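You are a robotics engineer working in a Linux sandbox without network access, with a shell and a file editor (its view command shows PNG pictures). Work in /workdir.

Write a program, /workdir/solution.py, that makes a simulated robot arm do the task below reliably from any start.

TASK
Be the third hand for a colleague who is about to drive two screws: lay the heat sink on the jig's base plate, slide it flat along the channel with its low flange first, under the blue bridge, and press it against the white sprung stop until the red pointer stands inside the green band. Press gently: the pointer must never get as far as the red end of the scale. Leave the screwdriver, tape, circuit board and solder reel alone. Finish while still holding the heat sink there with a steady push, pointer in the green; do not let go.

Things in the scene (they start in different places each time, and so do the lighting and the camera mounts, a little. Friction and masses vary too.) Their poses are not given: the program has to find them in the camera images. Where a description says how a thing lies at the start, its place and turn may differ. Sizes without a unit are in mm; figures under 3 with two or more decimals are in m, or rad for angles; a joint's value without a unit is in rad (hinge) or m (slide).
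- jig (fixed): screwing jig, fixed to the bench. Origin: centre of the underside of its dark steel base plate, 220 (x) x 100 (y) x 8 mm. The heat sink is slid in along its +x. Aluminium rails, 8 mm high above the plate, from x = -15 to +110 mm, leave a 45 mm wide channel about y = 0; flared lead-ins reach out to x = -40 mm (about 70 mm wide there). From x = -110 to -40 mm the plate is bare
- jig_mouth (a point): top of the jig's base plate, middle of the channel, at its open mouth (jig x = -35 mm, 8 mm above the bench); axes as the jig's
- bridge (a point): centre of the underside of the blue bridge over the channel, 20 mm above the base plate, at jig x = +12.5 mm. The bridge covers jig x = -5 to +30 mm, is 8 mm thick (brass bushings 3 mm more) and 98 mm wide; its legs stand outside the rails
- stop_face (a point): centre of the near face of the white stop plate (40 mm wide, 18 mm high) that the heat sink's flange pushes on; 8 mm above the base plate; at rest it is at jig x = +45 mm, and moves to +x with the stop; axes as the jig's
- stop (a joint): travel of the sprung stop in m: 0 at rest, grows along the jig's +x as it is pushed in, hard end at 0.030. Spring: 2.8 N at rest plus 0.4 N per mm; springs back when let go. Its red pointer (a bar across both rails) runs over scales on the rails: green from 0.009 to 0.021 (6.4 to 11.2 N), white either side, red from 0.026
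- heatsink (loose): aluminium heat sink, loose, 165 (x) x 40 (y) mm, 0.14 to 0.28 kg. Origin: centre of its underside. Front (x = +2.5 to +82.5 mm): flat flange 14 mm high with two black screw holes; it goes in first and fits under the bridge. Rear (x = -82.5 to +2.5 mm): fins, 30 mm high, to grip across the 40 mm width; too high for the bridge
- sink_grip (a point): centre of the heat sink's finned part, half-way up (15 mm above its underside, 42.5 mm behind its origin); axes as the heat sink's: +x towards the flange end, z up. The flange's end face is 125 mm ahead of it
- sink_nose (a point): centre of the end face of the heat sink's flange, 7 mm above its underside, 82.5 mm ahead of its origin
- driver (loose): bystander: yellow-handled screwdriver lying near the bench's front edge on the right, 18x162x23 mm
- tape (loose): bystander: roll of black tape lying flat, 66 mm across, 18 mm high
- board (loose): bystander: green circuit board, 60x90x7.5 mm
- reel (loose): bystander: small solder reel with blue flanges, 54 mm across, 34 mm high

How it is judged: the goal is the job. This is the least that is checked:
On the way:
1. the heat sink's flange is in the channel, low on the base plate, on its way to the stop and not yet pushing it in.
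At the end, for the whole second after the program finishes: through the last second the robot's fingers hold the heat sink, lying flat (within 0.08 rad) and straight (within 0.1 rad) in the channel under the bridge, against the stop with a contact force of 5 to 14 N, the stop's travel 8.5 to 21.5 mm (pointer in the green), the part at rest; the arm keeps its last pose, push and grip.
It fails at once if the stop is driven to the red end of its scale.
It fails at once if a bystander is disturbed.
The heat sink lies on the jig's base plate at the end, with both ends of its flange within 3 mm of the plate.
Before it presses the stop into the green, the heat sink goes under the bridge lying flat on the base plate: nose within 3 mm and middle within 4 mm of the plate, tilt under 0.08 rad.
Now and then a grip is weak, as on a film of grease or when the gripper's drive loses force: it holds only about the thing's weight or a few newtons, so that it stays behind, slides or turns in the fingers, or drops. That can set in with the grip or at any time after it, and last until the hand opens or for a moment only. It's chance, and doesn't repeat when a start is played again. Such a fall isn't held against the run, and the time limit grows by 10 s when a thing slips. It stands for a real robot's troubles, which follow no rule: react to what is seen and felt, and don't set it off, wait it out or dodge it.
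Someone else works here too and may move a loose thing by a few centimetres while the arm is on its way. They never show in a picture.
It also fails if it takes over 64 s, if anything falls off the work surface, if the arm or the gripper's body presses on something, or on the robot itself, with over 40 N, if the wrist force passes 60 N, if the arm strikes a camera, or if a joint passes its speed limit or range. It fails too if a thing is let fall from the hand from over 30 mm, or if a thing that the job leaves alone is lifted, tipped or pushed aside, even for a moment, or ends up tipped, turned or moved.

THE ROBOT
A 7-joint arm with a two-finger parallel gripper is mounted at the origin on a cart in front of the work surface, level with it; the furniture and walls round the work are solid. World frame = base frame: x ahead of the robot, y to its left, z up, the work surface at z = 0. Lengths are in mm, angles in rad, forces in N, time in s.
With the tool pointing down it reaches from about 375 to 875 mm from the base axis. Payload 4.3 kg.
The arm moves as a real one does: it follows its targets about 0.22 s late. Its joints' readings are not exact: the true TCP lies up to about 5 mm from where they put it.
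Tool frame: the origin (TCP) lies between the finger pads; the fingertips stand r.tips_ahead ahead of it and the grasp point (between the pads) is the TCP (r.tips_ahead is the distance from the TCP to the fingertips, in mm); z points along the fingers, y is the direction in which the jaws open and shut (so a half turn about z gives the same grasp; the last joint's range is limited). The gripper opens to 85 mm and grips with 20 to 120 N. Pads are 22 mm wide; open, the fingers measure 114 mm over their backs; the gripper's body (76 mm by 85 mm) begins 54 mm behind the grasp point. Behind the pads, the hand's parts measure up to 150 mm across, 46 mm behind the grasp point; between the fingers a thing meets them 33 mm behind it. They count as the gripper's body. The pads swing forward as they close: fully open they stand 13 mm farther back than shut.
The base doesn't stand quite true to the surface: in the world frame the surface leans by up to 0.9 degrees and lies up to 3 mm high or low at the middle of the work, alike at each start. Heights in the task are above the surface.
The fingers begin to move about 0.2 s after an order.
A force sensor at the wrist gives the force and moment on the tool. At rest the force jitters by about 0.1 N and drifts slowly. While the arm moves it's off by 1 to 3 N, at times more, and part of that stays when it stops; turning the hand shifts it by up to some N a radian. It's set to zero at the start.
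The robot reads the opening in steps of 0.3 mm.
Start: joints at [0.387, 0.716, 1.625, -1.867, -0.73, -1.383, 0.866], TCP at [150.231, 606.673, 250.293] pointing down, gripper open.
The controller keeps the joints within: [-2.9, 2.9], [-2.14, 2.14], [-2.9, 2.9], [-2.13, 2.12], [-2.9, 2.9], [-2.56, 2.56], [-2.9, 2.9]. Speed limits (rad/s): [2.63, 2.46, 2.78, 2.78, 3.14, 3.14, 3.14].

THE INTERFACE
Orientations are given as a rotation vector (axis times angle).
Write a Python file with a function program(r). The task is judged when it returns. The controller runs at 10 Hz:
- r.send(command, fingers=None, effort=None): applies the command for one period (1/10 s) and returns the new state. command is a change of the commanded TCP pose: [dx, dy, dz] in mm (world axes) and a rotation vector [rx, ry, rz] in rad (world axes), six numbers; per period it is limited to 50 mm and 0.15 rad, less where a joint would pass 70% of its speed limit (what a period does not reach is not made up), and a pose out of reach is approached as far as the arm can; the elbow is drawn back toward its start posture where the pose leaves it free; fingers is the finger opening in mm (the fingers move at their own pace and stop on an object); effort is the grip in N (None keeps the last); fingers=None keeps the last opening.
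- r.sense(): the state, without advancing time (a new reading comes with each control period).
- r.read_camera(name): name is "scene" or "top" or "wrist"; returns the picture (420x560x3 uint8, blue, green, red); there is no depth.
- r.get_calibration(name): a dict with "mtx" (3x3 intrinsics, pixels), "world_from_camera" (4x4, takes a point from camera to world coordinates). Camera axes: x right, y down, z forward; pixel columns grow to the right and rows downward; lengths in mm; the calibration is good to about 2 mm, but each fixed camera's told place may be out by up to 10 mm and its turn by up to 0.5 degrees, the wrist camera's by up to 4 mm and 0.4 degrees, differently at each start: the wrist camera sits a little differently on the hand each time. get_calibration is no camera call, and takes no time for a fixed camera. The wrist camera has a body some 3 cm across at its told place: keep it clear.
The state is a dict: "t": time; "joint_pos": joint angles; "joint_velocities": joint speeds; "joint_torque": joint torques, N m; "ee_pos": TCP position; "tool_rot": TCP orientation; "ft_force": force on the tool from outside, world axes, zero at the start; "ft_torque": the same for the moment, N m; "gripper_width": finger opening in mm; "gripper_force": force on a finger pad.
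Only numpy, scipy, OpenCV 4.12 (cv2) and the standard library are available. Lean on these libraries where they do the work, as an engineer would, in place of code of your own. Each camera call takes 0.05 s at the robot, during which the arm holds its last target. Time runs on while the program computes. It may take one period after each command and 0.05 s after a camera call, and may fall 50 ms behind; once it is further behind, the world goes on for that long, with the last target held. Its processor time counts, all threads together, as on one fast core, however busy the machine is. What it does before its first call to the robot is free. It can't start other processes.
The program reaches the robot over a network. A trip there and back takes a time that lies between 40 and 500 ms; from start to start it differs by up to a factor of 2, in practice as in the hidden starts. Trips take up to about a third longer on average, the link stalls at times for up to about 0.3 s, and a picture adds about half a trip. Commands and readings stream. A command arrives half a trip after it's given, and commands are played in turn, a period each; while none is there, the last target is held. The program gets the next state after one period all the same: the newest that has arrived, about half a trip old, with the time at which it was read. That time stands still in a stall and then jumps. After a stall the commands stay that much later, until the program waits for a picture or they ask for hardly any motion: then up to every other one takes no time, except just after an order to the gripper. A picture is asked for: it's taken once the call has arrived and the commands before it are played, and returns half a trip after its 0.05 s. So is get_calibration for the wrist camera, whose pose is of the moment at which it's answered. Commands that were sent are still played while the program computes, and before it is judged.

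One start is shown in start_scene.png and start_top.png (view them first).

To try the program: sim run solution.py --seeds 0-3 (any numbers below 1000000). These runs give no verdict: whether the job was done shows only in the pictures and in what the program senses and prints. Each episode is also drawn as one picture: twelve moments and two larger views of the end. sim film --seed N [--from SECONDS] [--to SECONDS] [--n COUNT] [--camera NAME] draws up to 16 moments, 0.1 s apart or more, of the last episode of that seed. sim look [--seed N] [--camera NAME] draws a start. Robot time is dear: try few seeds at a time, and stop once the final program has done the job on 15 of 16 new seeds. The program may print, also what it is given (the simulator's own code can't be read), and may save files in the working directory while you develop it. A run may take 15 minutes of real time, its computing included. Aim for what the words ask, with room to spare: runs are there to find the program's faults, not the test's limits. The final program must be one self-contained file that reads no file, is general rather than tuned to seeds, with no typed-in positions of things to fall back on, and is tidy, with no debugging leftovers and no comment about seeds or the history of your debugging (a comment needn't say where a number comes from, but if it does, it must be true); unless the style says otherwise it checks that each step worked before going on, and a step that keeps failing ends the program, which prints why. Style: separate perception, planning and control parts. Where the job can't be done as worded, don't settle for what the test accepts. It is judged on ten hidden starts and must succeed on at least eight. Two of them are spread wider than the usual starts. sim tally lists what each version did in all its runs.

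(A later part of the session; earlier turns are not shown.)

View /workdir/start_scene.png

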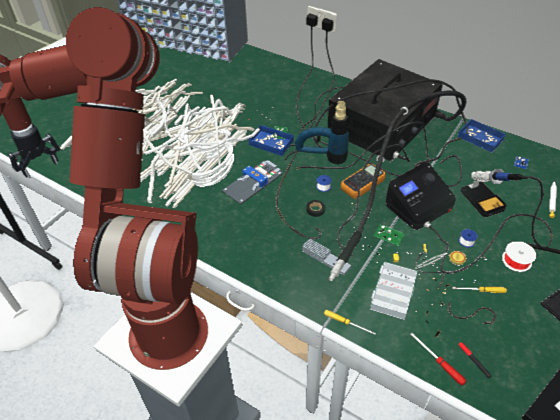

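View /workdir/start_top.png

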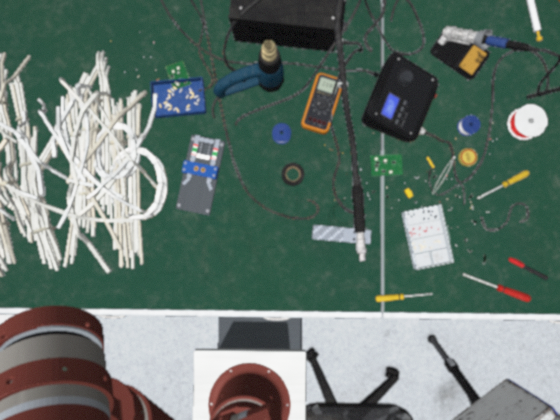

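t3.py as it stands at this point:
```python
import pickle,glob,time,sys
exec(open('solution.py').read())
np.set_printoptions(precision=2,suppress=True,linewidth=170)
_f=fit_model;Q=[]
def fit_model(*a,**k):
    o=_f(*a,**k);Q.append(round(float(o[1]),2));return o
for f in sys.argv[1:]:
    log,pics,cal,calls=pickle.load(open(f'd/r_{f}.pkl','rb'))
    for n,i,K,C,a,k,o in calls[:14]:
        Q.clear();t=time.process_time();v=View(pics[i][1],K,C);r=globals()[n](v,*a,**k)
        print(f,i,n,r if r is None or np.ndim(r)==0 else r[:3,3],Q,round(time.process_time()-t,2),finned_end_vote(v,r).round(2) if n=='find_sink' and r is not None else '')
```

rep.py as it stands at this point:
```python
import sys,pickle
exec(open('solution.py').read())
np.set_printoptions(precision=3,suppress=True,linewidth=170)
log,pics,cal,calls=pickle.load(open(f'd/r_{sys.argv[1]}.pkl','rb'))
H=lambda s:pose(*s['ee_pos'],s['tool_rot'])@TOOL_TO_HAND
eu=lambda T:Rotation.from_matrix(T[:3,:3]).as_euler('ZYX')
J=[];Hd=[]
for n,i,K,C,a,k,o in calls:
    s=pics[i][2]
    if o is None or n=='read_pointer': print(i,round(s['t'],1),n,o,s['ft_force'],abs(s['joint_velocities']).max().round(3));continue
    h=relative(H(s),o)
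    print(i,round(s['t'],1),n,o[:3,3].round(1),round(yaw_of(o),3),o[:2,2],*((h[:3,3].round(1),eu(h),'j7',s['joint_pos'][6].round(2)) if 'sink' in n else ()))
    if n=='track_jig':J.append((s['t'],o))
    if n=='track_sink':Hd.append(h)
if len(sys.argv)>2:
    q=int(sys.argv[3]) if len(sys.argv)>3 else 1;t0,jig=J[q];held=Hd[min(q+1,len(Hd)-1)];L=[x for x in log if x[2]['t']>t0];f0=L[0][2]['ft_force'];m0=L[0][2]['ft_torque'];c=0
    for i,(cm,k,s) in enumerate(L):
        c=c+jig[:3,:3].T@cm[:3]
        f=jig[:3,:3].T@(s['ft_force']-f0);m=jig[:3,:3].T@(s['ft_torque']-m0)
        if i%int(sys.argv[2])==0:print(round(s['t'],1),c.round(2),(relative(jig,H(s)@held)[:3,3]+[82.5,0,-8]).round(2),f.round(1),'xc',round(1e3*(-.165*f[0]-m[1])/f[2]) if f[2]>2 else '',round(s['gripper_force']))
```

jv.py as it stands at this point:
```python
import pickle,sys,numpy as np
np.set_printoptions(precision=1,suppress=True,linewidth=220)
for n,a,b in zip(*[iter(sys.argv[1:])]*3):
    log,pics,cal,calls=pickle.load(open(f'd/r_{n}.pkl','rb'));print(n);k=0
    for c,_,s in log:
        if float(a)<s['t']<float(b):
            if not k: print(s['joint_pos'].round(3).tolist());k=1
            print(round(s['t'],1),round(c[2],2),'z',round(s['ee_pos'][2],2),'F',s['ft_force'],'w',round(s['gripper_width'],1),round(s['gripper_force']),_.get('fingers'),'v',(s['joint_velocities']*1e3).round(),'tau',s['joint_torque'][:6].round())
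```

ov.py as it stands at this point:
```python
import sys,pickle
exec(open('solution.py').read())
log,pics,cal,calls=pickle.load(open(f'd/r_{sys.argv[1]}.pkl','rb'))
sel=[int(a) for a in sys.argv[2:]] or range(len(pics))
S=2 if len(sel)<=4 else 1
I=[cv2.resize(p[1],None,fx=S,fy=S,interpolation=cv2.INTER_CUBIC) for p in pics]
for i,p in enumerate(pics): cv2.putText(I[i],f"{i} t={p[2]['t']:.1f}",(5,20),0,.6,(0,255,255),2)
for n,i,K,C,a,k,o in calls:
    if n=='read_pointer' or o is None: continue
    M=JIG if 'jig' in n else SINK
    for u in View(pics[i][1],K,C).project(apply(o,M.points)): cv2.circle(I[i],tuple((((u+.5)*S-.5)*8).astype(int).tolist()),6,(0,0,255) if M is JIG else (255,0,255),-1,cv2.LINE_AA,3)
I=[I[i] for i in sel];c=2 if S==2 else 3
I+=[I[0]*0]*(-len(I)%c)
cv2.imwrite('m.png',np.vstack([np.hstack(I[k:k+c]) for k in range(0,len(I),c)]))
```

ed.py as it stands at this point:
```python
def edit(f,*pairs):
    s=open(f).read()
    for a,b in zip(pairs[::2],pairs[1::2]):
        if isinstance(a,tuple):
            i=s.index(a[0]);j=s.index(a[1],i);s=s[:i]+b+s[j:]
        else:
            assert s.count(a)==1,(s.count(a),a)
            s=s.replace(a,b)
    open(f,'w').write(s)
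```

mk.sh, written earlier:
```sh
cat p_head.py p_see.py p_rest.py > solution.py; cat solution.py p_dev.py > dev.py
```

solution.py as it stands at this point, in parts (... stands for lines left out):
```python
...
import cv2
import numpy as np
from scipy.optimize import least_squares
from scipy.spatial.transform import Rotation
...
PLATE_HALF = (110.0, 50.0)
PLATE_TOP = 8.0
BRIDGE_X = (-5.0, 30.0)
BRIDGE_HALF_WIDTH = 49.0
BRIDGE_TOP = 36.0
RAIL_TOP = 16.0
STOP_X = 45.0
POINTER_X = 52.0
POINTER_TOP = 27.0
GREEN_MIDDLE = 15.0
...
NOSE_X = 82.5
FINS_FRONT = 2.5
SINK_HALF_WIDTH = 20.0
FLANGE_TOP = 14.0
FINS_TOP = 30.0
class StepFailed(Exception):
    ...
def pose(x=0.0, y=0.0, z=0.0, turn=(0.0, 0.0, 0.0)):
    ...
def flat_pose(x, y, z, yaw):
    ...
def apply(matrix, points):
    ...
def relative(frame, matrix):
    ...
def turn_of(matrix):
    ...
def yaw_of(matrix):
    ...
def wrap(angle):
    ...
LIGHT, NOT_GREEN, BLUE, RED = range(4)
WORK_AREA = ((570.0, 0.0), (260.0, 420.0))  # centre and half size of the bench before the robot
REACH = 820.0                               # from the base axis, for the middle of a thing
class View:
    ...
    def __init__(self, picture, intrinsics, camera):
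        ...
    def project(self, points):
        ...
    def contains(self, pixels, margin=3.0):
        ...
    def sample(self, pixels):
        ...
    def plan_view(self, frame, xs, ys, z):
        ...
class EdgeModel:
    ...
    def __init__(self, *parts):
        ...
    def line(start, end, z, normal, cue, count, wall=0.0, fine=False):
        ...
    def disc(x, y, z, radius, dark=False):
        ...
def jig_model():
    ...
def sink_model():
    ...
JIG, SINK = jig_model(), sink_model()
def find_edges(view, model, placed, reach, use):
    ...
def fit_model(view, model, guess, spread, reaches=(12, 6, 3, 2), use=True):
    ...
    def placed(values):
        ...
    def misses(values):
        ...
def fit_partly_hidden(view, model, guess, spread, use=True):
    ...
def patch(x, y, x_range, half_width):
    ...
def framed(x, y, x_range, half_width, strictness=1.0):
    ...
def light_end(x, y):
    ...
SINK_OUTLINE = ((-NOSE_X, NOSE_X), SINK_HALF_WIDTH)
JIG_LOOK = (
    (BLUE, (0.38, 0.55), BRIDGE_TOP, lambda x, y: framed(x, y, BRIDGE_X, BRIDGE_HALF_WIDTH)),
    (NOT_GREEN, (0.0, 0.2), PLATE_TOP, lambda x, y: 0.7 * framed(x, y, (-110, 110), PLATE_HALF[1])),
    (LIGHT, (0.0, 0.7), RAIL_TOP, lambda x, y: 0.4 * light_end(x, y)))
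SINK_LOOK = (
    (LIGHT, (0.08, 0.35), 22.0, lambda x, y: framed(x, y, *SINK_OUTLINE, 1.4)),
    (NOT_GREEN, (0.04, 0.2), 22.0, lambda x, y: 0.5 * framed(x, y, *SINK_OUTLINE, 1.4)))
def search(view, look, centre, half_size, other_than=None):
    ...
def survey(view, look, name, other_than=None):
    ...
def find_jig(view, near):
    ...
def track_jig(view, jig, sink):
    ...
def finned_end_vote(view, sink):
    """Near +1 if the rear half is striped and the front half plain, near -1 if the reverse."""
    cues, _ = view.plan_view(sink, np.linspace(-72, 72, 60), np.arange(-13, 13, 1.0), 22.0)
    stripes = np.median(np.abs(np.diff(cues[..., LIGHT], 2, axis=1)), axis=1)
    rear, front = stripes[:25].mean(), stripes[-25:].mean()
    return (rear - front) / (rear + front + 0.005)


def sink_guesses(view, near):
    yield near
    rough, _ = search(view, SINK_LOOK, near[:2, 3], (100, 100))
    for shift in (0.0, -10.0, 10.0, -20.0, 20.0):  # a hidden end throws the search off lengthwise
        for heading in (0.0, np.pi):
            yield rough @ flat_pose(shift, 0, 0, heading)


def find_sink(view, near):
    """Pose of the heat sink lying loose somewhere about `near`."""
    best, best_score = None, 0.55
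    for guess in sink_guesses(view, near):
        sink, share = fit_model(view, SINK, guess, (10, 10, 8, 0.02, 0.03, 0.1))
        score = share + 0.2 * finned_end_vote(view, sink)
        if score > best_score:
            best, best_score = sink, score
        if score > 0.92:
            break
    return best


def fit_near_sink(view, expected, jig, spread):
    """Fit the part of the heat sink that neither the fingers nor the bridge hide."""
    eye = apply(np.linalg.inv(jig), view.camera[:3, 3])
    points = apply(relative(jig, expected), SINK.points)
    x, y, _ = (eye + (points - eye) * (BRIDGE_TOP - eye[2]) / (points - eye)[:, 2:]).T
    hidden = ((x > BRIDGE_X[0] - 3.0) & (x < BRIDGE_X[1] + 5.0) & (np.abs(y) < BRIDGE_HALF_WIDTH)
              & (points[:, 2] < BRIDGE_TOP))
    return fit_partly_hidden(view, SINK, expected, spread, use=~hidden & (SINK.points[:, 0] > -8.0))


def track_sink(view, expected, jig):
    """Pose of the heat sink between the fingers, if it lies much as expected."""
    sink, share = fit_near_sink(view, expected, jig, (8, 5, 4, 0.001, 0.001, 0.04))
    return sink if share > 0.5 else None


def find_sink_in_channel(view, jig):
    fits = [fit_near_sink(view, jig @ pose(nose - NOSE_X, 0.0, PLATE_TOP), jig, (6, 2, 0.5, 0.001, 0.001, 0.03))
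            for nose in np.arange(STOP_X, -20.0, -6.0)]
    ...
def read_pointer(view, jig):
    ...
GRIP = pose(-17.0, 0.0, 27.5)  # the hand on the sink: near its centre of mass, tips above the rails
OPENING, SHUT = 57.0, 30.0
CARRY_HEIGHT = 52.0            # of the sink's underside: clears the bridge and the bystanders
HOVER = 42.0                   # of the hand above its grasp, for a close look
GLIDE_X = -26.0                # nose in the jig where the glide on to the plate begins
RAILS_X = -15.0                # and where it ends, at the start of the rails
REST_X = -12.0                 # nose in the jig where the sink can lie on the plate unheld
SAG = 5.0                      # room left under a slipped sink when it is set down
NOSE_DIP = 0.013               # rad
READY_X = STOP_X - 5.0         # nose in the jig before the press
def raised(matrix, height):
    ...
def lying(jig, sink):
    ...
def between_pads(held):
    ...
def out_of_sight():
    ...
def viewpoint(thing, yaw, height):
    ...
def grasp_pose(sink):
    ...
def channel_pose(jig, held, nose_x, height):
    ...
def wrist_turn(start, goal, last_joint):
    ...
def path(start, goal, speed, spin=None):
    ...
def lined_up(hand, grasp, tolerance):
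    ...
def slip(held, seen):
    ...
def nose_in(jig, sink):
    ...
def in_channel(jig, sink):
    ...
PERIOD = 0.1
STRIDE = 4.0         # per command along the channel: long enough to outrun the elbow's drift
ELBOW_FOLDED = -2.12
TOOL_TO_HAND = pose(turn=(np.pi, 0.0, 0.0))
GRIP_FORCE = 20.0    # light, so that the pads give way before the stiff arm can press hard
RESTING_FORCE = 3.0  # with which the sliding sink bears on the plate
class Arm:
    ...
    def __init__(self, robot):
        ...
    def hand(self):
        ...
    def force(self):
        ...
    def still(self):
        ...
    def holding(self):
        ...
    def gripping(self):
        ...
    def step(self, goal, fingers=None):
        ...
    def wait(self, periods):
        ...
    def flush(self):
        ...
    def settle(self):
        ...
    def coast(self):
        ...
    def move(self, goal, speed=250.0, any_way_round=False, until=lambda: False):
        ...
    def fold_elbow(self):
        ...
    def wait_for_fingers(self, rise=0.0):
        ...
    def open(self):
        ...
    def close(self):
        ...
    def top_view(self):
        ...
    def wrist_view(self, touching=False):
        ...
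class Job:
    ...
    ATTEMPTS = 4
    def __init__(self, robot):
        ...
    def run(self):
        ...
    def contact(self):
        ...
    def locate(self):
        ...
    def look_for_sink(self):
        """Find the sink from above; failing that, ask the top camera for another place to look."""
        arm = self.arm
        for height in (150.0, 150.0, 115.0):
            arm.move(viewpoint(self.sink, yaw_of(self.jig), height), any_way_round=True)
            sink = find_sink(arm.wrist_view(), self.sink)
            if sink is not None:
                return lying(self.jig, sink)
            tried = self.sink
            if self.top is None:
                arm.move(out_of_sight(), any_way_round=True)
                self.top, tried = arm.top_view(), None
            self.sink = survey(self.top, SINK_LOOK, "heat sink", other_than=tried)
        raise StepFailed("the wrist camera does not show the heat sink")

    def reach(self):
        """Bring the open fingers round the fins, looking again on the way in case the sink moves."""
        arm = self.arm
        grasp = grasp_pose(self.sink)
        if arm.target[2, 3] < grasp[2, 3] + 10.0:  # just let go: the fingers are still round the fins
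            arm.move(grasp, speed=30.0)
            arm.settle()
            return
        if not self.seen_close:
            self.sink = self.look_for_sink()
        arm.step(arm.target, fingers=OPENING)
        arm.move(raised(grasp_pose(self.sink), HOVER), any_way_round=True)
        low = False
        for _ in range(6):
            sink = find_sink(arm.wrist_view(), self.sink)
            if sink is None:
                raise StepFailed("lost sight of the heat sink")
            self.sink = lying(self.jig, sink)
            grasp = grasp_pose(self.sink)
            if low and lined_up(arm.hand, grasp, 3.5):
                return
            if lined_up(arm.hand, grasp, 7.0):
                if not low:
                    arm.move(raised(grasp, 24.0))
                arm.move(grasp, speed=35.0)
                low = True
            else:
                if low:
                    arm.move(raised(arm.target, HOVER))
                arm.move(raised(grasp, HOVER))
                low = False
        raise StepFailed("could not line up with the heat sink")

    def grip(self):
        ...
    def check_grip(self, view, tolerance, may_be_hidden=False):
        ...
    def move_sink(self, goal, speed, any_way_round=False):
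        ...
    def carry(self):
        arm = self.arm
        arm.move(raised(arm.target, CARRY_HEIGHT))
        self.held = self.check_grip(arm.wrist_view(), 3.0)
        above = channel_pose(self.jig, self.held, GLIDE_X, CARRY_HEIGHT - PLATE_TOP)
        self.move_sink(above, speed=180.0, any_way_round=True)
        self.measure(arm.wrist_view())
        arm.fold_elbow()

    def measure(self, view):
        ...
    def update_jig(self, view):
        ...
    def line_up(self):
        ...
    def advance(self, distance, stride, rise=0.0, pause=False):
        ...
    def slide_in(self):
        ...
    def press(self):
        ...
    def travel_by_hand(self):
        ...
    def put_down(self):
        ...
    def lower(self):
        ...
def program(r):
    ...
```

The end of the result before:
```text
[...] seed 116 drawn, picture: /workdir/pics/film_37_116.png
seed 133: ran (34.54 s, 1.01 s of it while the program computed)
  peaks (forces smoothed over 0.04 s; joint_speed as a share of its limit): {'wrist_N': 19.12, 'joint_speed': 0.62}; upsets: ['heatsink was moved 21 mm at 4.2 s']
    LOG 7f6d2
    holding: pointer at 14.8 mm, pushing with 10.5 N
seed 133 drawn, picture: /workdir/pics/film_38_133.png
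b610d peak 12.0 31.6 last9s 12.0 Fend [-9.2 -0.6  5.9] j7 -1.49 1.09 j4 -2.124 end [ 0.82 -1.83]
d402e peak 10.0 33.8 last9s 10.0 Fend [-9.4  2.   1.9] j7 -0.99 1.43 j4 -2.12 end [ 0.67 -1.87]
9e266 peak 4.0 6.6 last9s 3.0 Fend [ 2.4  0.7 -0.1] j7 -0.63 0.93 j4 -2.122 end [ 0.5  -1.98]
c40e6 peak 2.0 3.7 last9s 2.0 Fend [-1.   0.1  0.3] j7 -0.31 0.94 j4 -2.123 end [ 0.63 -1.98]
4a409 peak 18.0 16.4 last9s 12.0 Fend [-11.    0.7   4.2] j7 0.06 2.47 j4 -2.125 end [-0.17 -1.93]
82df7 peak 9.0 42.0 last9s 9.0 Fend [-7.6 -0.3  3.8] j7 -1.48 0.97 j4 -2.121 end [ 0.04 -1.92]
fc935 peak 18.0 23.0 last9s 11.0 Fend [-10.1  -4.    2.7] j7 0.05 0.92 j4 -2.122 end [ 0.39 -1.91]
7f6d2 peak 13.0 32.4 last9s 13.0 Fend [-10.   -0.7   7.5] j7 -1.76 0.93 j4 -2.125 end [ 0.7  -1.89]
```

```bash
cd /workdir; python3 t3.py 9e266 c40e6; python3 rep.py c40e6; python3 rep.py 9e266; python3 jv.py c40e6 14.3 16; python3 - <<'E'
import cv2,numpy as np,os
O=[]
for a in ('9e266 2 3 4 4 4 4','c40e6 2 3 -1 3 3 3','b610d 1 -3 -1 1 1 1','d402e 1 -4 -1 1 1 1'):
    os.system('python3 ov.py '+a);O.append(cv2.imread('m.png')[:420])
cv2.imwrite('m.png',np.vstack(O))
E
```

View /workdir/m.png

```text
9e266 1 find_jig [524.72  72.28   0.48] [1.0] 0.17 
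9e266 2 find_sink [ 480.88 -283.75    1.63] [0.6, 0.51, 0.6, 0.47, 0.6, 0.51, 0.31, 0.25, 0.29, 0.34, 0.31] 0.43 0.67
9e266 3 find_sink [ 480.83 -283.62    0.61] [0.54, 0.46, 0.54, 0.44, 0.39, 0.3, 0.29, 0.37, 0.4, 0.47, 0.29] 0.39 0.85
9e266 4 find_sink None [0.32, 0.41, 0.26, 0.41, 0.32, 0.28, 0.32, 0.37, 0.31, 0.26, 0.3] 0.4 
9e266 5 find_sink [ 481.34 -283.78    1.39] [0.6, 0.53, 0.6, 0.48, 0.6, 0.49, 0.3, 0.0, 0.3, 0.34, 0.28] 0.39 0.66
9e266 6 find_sink [ 481.44 -283.43    0.54] [0.54, 0.47, 0.54, 0.47, 0.33, 0.41, 0.3, 0.39, 0.42, 0.48, 0.3] 0.42 0.85
9e266 7 find_sink None [0.33, 0.39, 0.25, 0.45, 0.3, 0.32, 0.33, 0.35, 0.32, 0.25, 0.24] 0.39 
9e266 8 find_sink [ 481.75 -283.88    2.05] [0.6, 0.53, 0.6, 0.33, 0.6, 0.49, 0.3, 0.0, 0.3, 0.34, 0.29] 0.39 0.67
9e266 9 find_sink [ 481.44 -283.36    0.69] [0.54, 0.34, 0.54, 0.46, 0.54, 0.41, 0.29, 0.36, 0.29, 0.41, 0.31] 0.4 0.85
9e266 10 find_sink None [0.32, 0.32, 0.26, 0.42, 0.31, 0.27, 0.32, 0.35, 0.31, 0.25, 0.24] 0.38 
9e266 11 find_sink [ 481.52 -283.96    2.07] [0.6, 0.55, 0.6, 0.33, 0.6, 0.51, 0.3, 0.38, 0.3, 0.31, 0.32] 0.39 0.66
9e266 12 find_sink [ 481.47 -283.35    0.81] [0.54, 0.47, 0.54, 0.49, 0.54, 0.3, 0.28, 0.37, 0.42, 0.46, 0.28] 0.42 0.84
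9e266 13 find_sink None [0.32, 0.33, 0.26, 0.4, 0.29, 0.28, 0.32, 0.34, 0.31, 0.26, 0.24] 0.4 
9e266 14 find_sink [ 481.45 -284.05    2.03] [0.6, 0.53, 0.6, 0.47, 0.6, 0.5, 0.31, 0.0, 0.3, 0.33, 0.32] 0.38 0.69
c40e6 1 find_jig [567.17  -8.16   1.65] [0.98] 0.16 
c40e6 2 find_sink [ 537.51 -275.71   -3.71] [0.15, 0.5, 0.36, 0.0, 0.36, 0.47, 0.49, 0.3, 0.32, 0.34, 0.31] 0.41 0.51
c40e6 3 find_sink [ 532.58 -275.13  -18.97] [0.0, 0.0, 0.5, 0.21, 0.41, 0.42, 0.33, 0.3, 0.39, 0.27, 0.39] 0.43 0.82
1 7.1 find_jig [567.2  -8.2   1.6] 0.162 [-0.01  -0.007]
2 11.2 find_sink [ 537.5 -275.7   -3.7] 0.008 [-0.059 -0.003] [  44.6   16.  -154.3] [-0.154 -0.058  0.003] j7 -0.17
3 13.9 find_sink [ 532.6 -275.1  -19. ] 0.016 [ 0.011 -0.   ] [ 10.8  -1.7 -84.1] [ 0.004  0.02  -0.007] j7 0.15
1 5.2 find_jig [524.7  72.3   0.5] 0.271 [-0.005  0.   ]
2 9.8 find_sink [ 480.9 -283.8    1.6] -0.093 [-0.021  0.013] [  42.3    7.8 -148.3] [-0.363 -0.024 -0.011] j7 -0.51
3 13.2 find_sink [ 480.8 -283.6    0.6] -0.093 [-0.008  0.011] [ 16.9  -0.1 -69.7] [ 0.    -0.004 -0.011] j7 -0.05
4 15.8 find_sink None [ 2.716  0.905 -0.021] 0.001
5 19.6 find_sink [ 481.3 -283.8    1.4] -0.094 [-0.012  0.005] [  16.7    0.2 -138.3] [-0.001 -0.006 -0.003] j7 -0.05
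6 21.9 find_sink [ 481.4 -283.4    0.5] -0.092 [-0.009  0.008] [ 16.8   0.3 -70.4] [ 0.001 -0.005 -0.007] j7 0.02
7 24.6 find_sink None [2.604 0.76  0.233] 0.001
8 27.1 find_sink [ 481.8 -283.9    2. ] -0.093 [-0.016  0.008] [  16.5   -0.5 -137.7] [-0.001 -0.011 -0.007] j7 -0.05
9 29.4 find_sink [ 481.4 -283.4    0.7] -0.093 [-0.007  0.004] [ 16.7   0.5 -70.8] [-0.    -0.002 -0.004] j7 0.03
10 32.0 find_sink None [ 2.483  0.925 -0.12 ] 0.001
11 34.5 find_sink [ 481.5 -284.     2.1] -0.094 [-0.013  0.006] [  16.6   -0.5 -137.6] [-0.    -0.008 -0.005] j7 -0.04
12 36.9 find_sink [ 481.5 -283.3    0.8] -0.094 [-0.008  0.006] [ 16.6   0.6 -70.9] [-0.    -0.003 -0.005] j7 0.03
13 39.5 find_sink None [2.394 0.761 0.122] 0.001
14 42.1 find_sink [ 481.5 -284.1    2. ] -0.094 [-0.013  0.005] [  16.6   -0.6 -137.6] [-0.    -0.008 -0.004] j7 -0.04
c40e6
[-0.907, 0.679, 0.684, -1.964, -0.632, -0.714, 0.152]
14.4 -5.98 z 65.12 F [-1.3  0.1 -0. ] w 57.0 0 None v [-0. -1.  0. -0.  1.  1. -0.] tau [-23. -70.  19.  -0.  -7.  -1.]
14.5 -8.16 z 65.12 F [-1.1  0.2 -0.1] w 57.0 0 None v [ 0. -1.  0. -0. -2.  0.  3.] tau [-24. -66.  19.  -1.  -8.  -2.]
14.6 -8.16 z 64.92 F [-1.1  0.4  0.1] w 57.0 0 None v [  1.  13.   0.  -1. -28.  -0.  20.] tau [-22. -55.  15.  -6.  -9.   1.]
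14.7 -5.98 z 63.12 F [-1.4  0.1  0.2] w 57.0 0 None v [ -0.  50.  -0. -26. -82.  47.  49.] tau [ -5. -38.  -9.  -9. -10.   9.]
14.8 -2.19 z 58.46 F [-1.3  0.5  0.6] w 57.0 0 None v [   2.   97.  -71.  -46. -125.  152.   71.] tau [ 29. -39. -27.  -6.  -9.   6.]
14.9 -1.19 z 50.91 F [-1.1  0.3  0.1] w 57.0 0 None v [  41.  128. -142.  -46. -141.  141.   79.] tau [ 38. -59. -15.  -3.  -8.   6.]
15.0 -3.33 z 42.63 F [-1.1  0.2 -0.4] w 57.0 0 None v [  66.  121. -130.  -34. -125.  132.   68.] tau [ 28. -88.   0.  -2.  -7.   6.]
15.1 -4.81 z 37.16 F [-1.3  0.6  0.1] w 57.0 0 None v [ 58.  85. -78. -22. -90.  98.  50.] tau [  19. -104.    3.   -1.   -6.    5.]
15.2 -5.34 z 33.33 F [-1.   0.  -0.2] w 57.0 0 None v [ 33.  35. -27.  -8. -49.  56.  34.] tau [ 18. -95.  -4.  -2.  -7.   5.]
15.3 -4.81 z 31.78 F [-0.6  0.1 -0.1] w 57.0 0 None v [ 24.  26. -34.  -1. -54.  57.  38.] tau [ 24. -62. -14.  -4.  -8.   6.]
15.4 -3.33 z 29.29 F [-1.   0.1  0.3] w 57.0 0 None v [ 34.  60. -68.  -1. -76.  72.  47.] tau [ 28. -46. -14.  -5.  -8.   6.]
15.5 -1.19 z 26.54 F [-1.   0.1  0.3] w 57.0 0 None v [ 41.  85. -81.  -0. -83.  80.  55.] tau [ 28. -50. -11.  -5.  -8.   6.]
```

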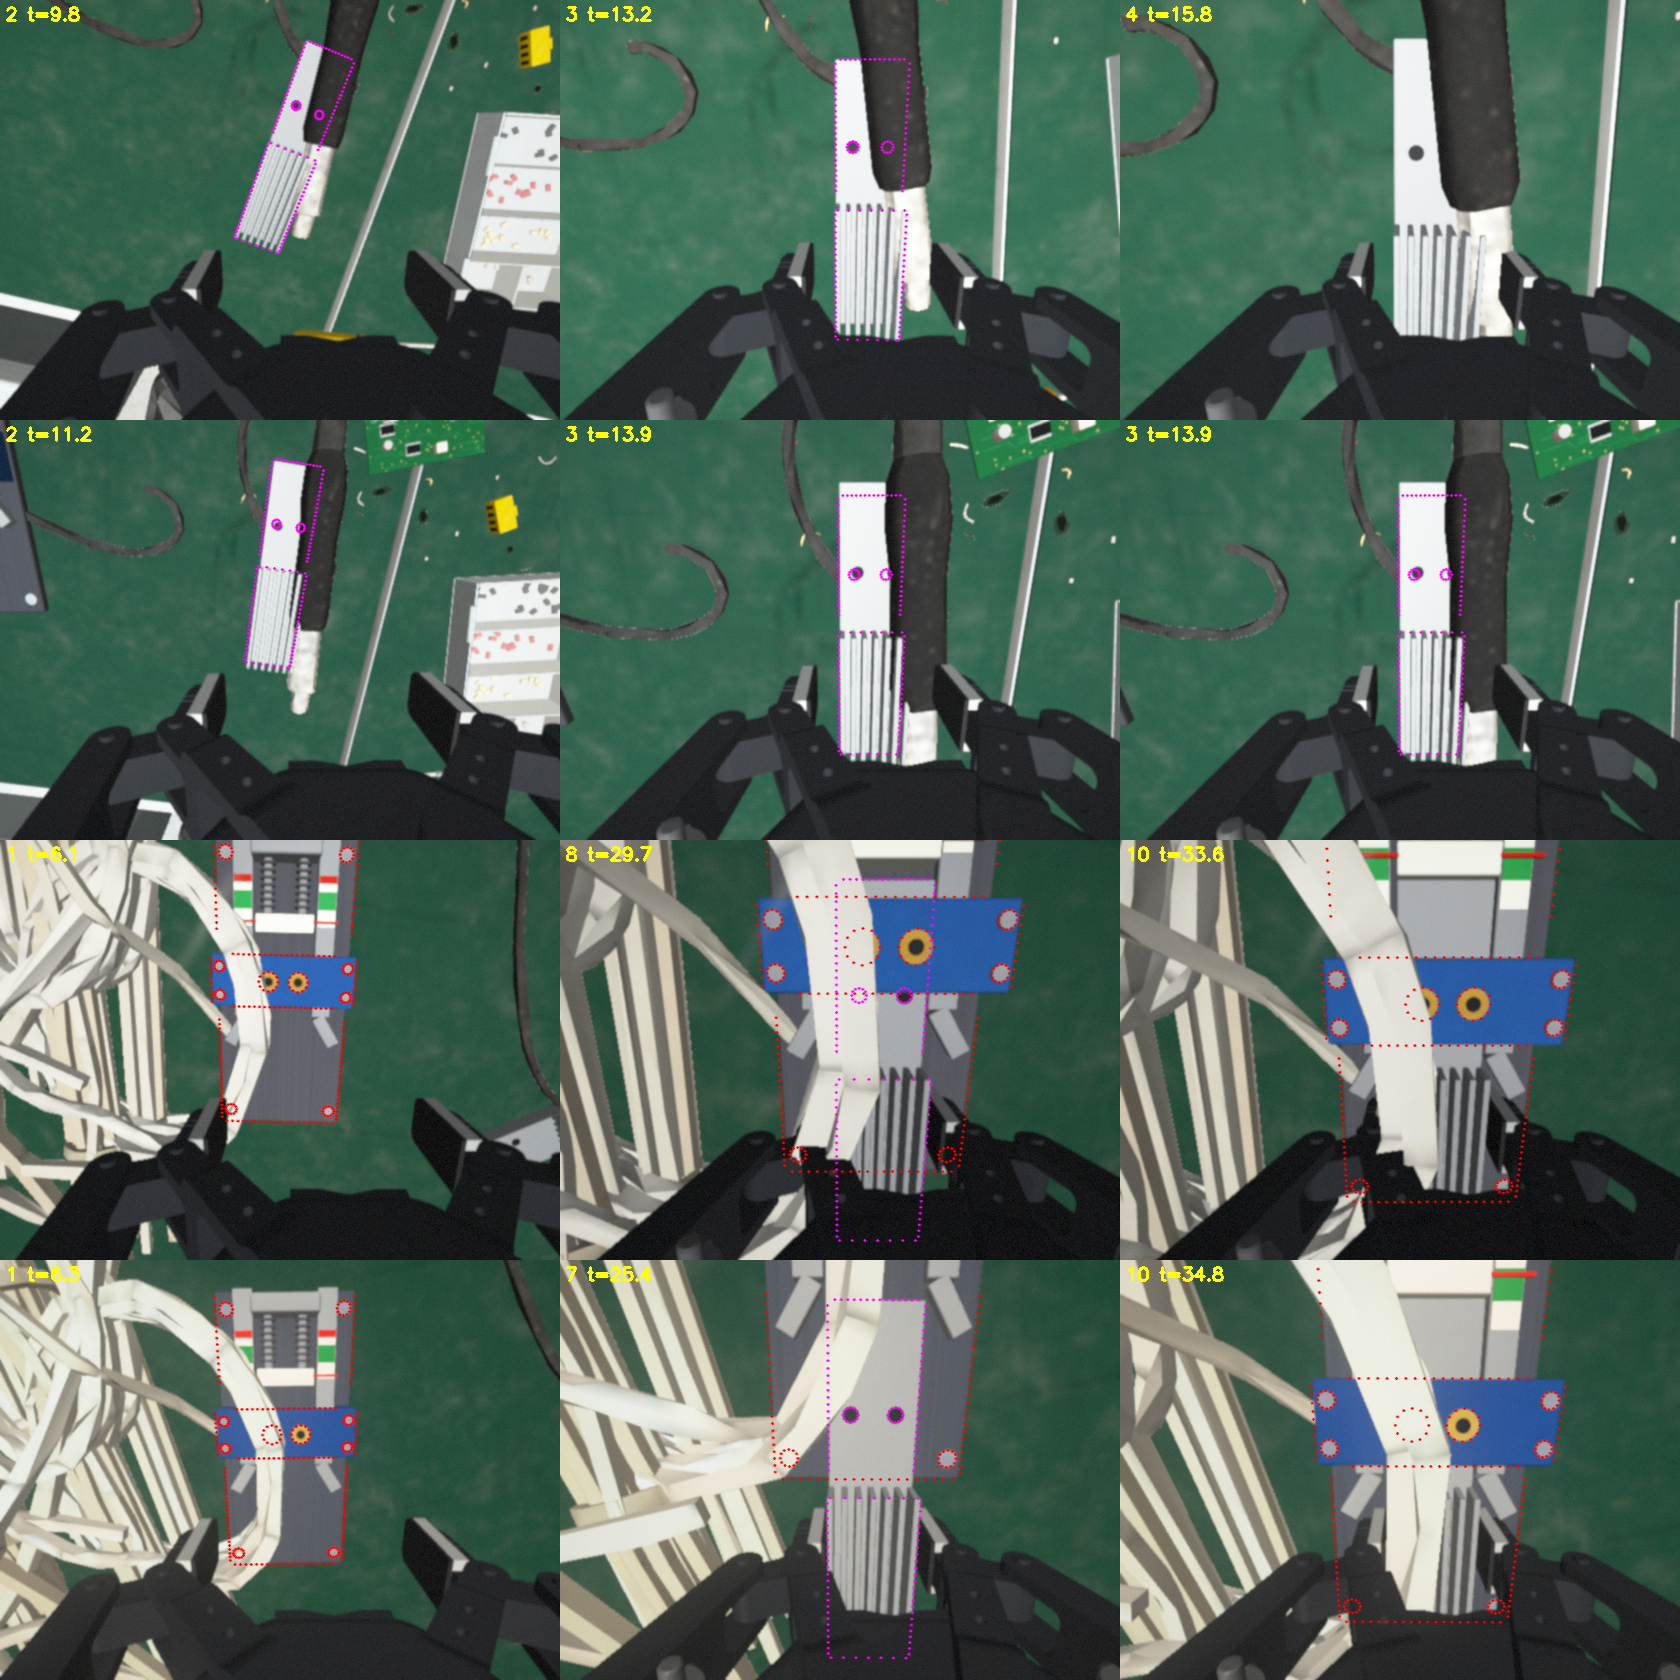

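```bash
cd /workdir; python3 - <<'E'
from ed import edit
edit('p_see.py',("def sink_guesses","def fit_near_sink"),'''def sink_guesses(view, near):
    yield near
    rough, _ = search(view, SINK_LOOK, near[:2, 3], (100, 100))
    for shift in (0.0, -10.0, 10.0, -20.0, 20.0):  # a hidden end throws the search off lengthwise
        for heading in (0.0, np.pi):
            guess = rough @ flat_pose(shift, 0, 0, heading)
            if finned_end_vote(view, guess) > -0.3:
                yield guess


def find_sink(view, near, jig):
    """Pose of the heat sink lying loose somewhere about `near`.

    Its height and tilt are taken from the picture only if it is in plain sight; a partly
    hidden sink is taken to lie flat on the bench that the jig stands on.
    """
    guesses = []
    for guess in sink_guesses(view, near):
        sink, share = fit_model(view, SINK, guess, (10, 10, 8, 0.02, 0.03, 0.1))
        if share > 0.75 and relative(jig, sink)[2, 3] > -5.0:
            return sink
        guesses.append(relative(jig, guess))
    best, best_score = None, 0.5
    for guess in guesses:
        on_bench = jig @ flat_pose(*guess[:2, 3], 0.0, yaw_of(guess))
        sink, share = fit_partly_hidden(view, SINK, on_bench, (10, 10, 1.0, 0.002, 0.002, 0.1))
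        score = share + 0.2 * finned_end_vote(view, sink)
        if score > best_score and relative(jig, sink)[2, 3] > -5.0:
            best, best_score = sink, score
        if best_score > 0.7:
            break
    return best


''')
edit('p_rest.py','''            if sink is None:
                raise StepFailed("lost sight''','''            if sink is None and low:  # hidden by the hand and the clutter: the grip will tell
                return
            if sink is None:
                raise StepFailed("lost sight''',"arm.wrist_view(), 3.0)","arm.wrist_view(), 4.0)")
s=open('p_rest.py').read().replace("find_sink(arm.wrist_view(), self.sink)","find_sink(arm.wrist_view(), self.sink, self.jig)");open('p_rest.py','w').write(s)
E
sh mk.sh; cat > t7.py <<'E'
import pickle,glob,time
exec(open('solution.py').read())
for f in sorted(glob.glob('d/r_*.pkl')):
    if '8199b' in f: continue
    log,pics,cal,calls=pickle.load(open(f,'rb'));J=calls[0][-1];prev=None
    for n,i,K,C,a,k,o in calls[:9]:
        if n!='find_sink':continue
        v=View(pics[i][1],K,C);t=time.process_time();r=find_sink(v,a[0],J);t=time.process_time()-t
        if r is None or o is None or np.abs(r-o).max()>.7 or t>.35 or abs(relative(J,r)[2,3])>2.8: print(f[4:9],i,None if o is None else o[:3,3].round(1),None if r is None else (r[:3,3].round(1),round(yaw_of(r),3),relative(J,r)[2,3].round(1)),round(t,2))
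    n,i,K,C,a,k,o=calls[0]
    if J[1,3]>170: print(f[4:9],'false positive on cables:',find_sink(View(pics[i][1],K,C),flat_pose(612,265,0,0),J) is not None)
E
python3 t7.py; for s in 165 107; do sim run dev.py --seeds $s; done
```

```text
26f21 false positive on cables: False
5e81e 6 [519.2 -13.6  20.1] (array([519.2, -13.7,  20.1]), np.float64(0.096), np.float64(18.5)) 0.16
5e81e 7 [519.1 -14.1  19.6] (array([519.1, -14.1,  19.6]), np.float64(0.094), np.float64(17.9)) 0.02
5e81e 8 [519.1 -14.4  19.9] (array([519.1, -14.4,  19.9]), np.float64(0.094), np.float64(18.3)) 0.02
7db4b false positive on cables: False
82df7 false positive on cables: False
8397f 7 [468.6 192.3   8.8] (array([468.6, 192.3,   8.8]), np.float64(0.093), np.float64(8.2)) 0.17
8397f 8 [468.2 192.3   8.8] (array([468.2, 192.3,   8.8]), np.float64(0.09), np.float64(8.2)) 0.02
8397f false positive on cables: False
9e266 2 [ 480.9 -283.8    1.6] (array([ 480.9, -283.5,    1.2]), np.float64(-0.095), np.float64(0.8)) 0.86
9e266 3 [ 480.8 -283.6    0.6] (array([ 480.8, -283.4,    0.7]), np.float64(-0.094), np.float64(0.3)) 0.9
9e266 4 None (array([ 481.6, -283.7,    0.9]), np.float64(-0.096), np.float64(0.5)) 0.75
9e266 5 [ 481.3 -283.8    1.4] (array([ 481.2, -283.7,    1.1]), np.float64(-0.094), np.float64(0.6)) 0.35
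9e266 6 [ 481.4 -283.4    0.5] (array([ 481.4, -283.3,    0.7]), np.float64(-0.094), np.float64(0.3)) 0.37
9e266 7 None (array([ 481.6, -283.9,    1. ]), np.float64(-0.096), np.float64(0.6)) 0.77
9e266 9 [ 481.4 -283.4    0.7] (array([ 481.4, -283.3,    0.7]), np.float64(-0.094), np.float64(0.3)) 0.41
b610d false positive on cables: False
c40e6 2 [ 537.5 -275.7   -3.7] (array([ 535. , -277.5,    1.9]), np.float64(0.012), np.float64(2.3)) 0.42
c40e6 3 [ 532.6 -275.1  -19. ] (array([ 536. , -276. ,    1.8]), np.float64(0.015), np.float64(2.2)) 0.36
c70fd 2 [ 459.8 -264.1    0.8] (array([ 459.8, -264.1,    0.9]), np.float64(-2.148), np.float64(2.9)) 0.17
d402e false positive on cables: False
ea9b9 4 [ 572.9 -228.9    5.9] (array([ 573. , -229. ,    5.9]), np.float64(-2.239), np.float64(0.7)) 0.36
f873a 3 [ 591.4 -238.3    6.6] (array([ 591.4, -238.3,    6.6]), np.float64(0.932), np.float64(2.8)) 0.02
f873a 4 [ 591.7 -238.5    6.7] (array([ 591.7, -238.5,    6.7]), np.float64(0.932), np.float64(2.9)) 0.02
fa374 8 [454.6 246.6  13. ] (array([454.6, 246.6,  13. ]), np.float64(-0.194), np.float64(7.4)) 0.02
fa374 9 [454.2 246.4  12.3] (array([454.2, 246.4,  12.3]), np.float64(-0.192), np.float64(6.7)) 0.01
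fa374 false positive on cables: False
seed 165: ran (33.77 s, 2.87 s of it while the program computed)
  peaks (forces smoothed over 0.04 s; joint_speed as a share of its limit): {'wrist_N': 20.5, 'joint_speed': 0.65}
  printed:
    LOG 9e266
    holding: pointer at 13.9 mm, pushing with 13.2 N
seed 165 drawn, picture: /workdir/pics/film_39_165.png
1 run
seed 107: ran (34.33 s, 2.31 s of it while the program computed)
  peaks (forces smoothed over 0.04 s; joint_speed as a share of its limit): {'wrist_N': 13.29, 'joint_speed': 0.65}
  printed:
    LOG c40e6
    holding: pointer at 14.6 mm, pushing with 10.5 N
seed 107 drawn, picture: /workdir/pics/film_40_107.png
1 run
```

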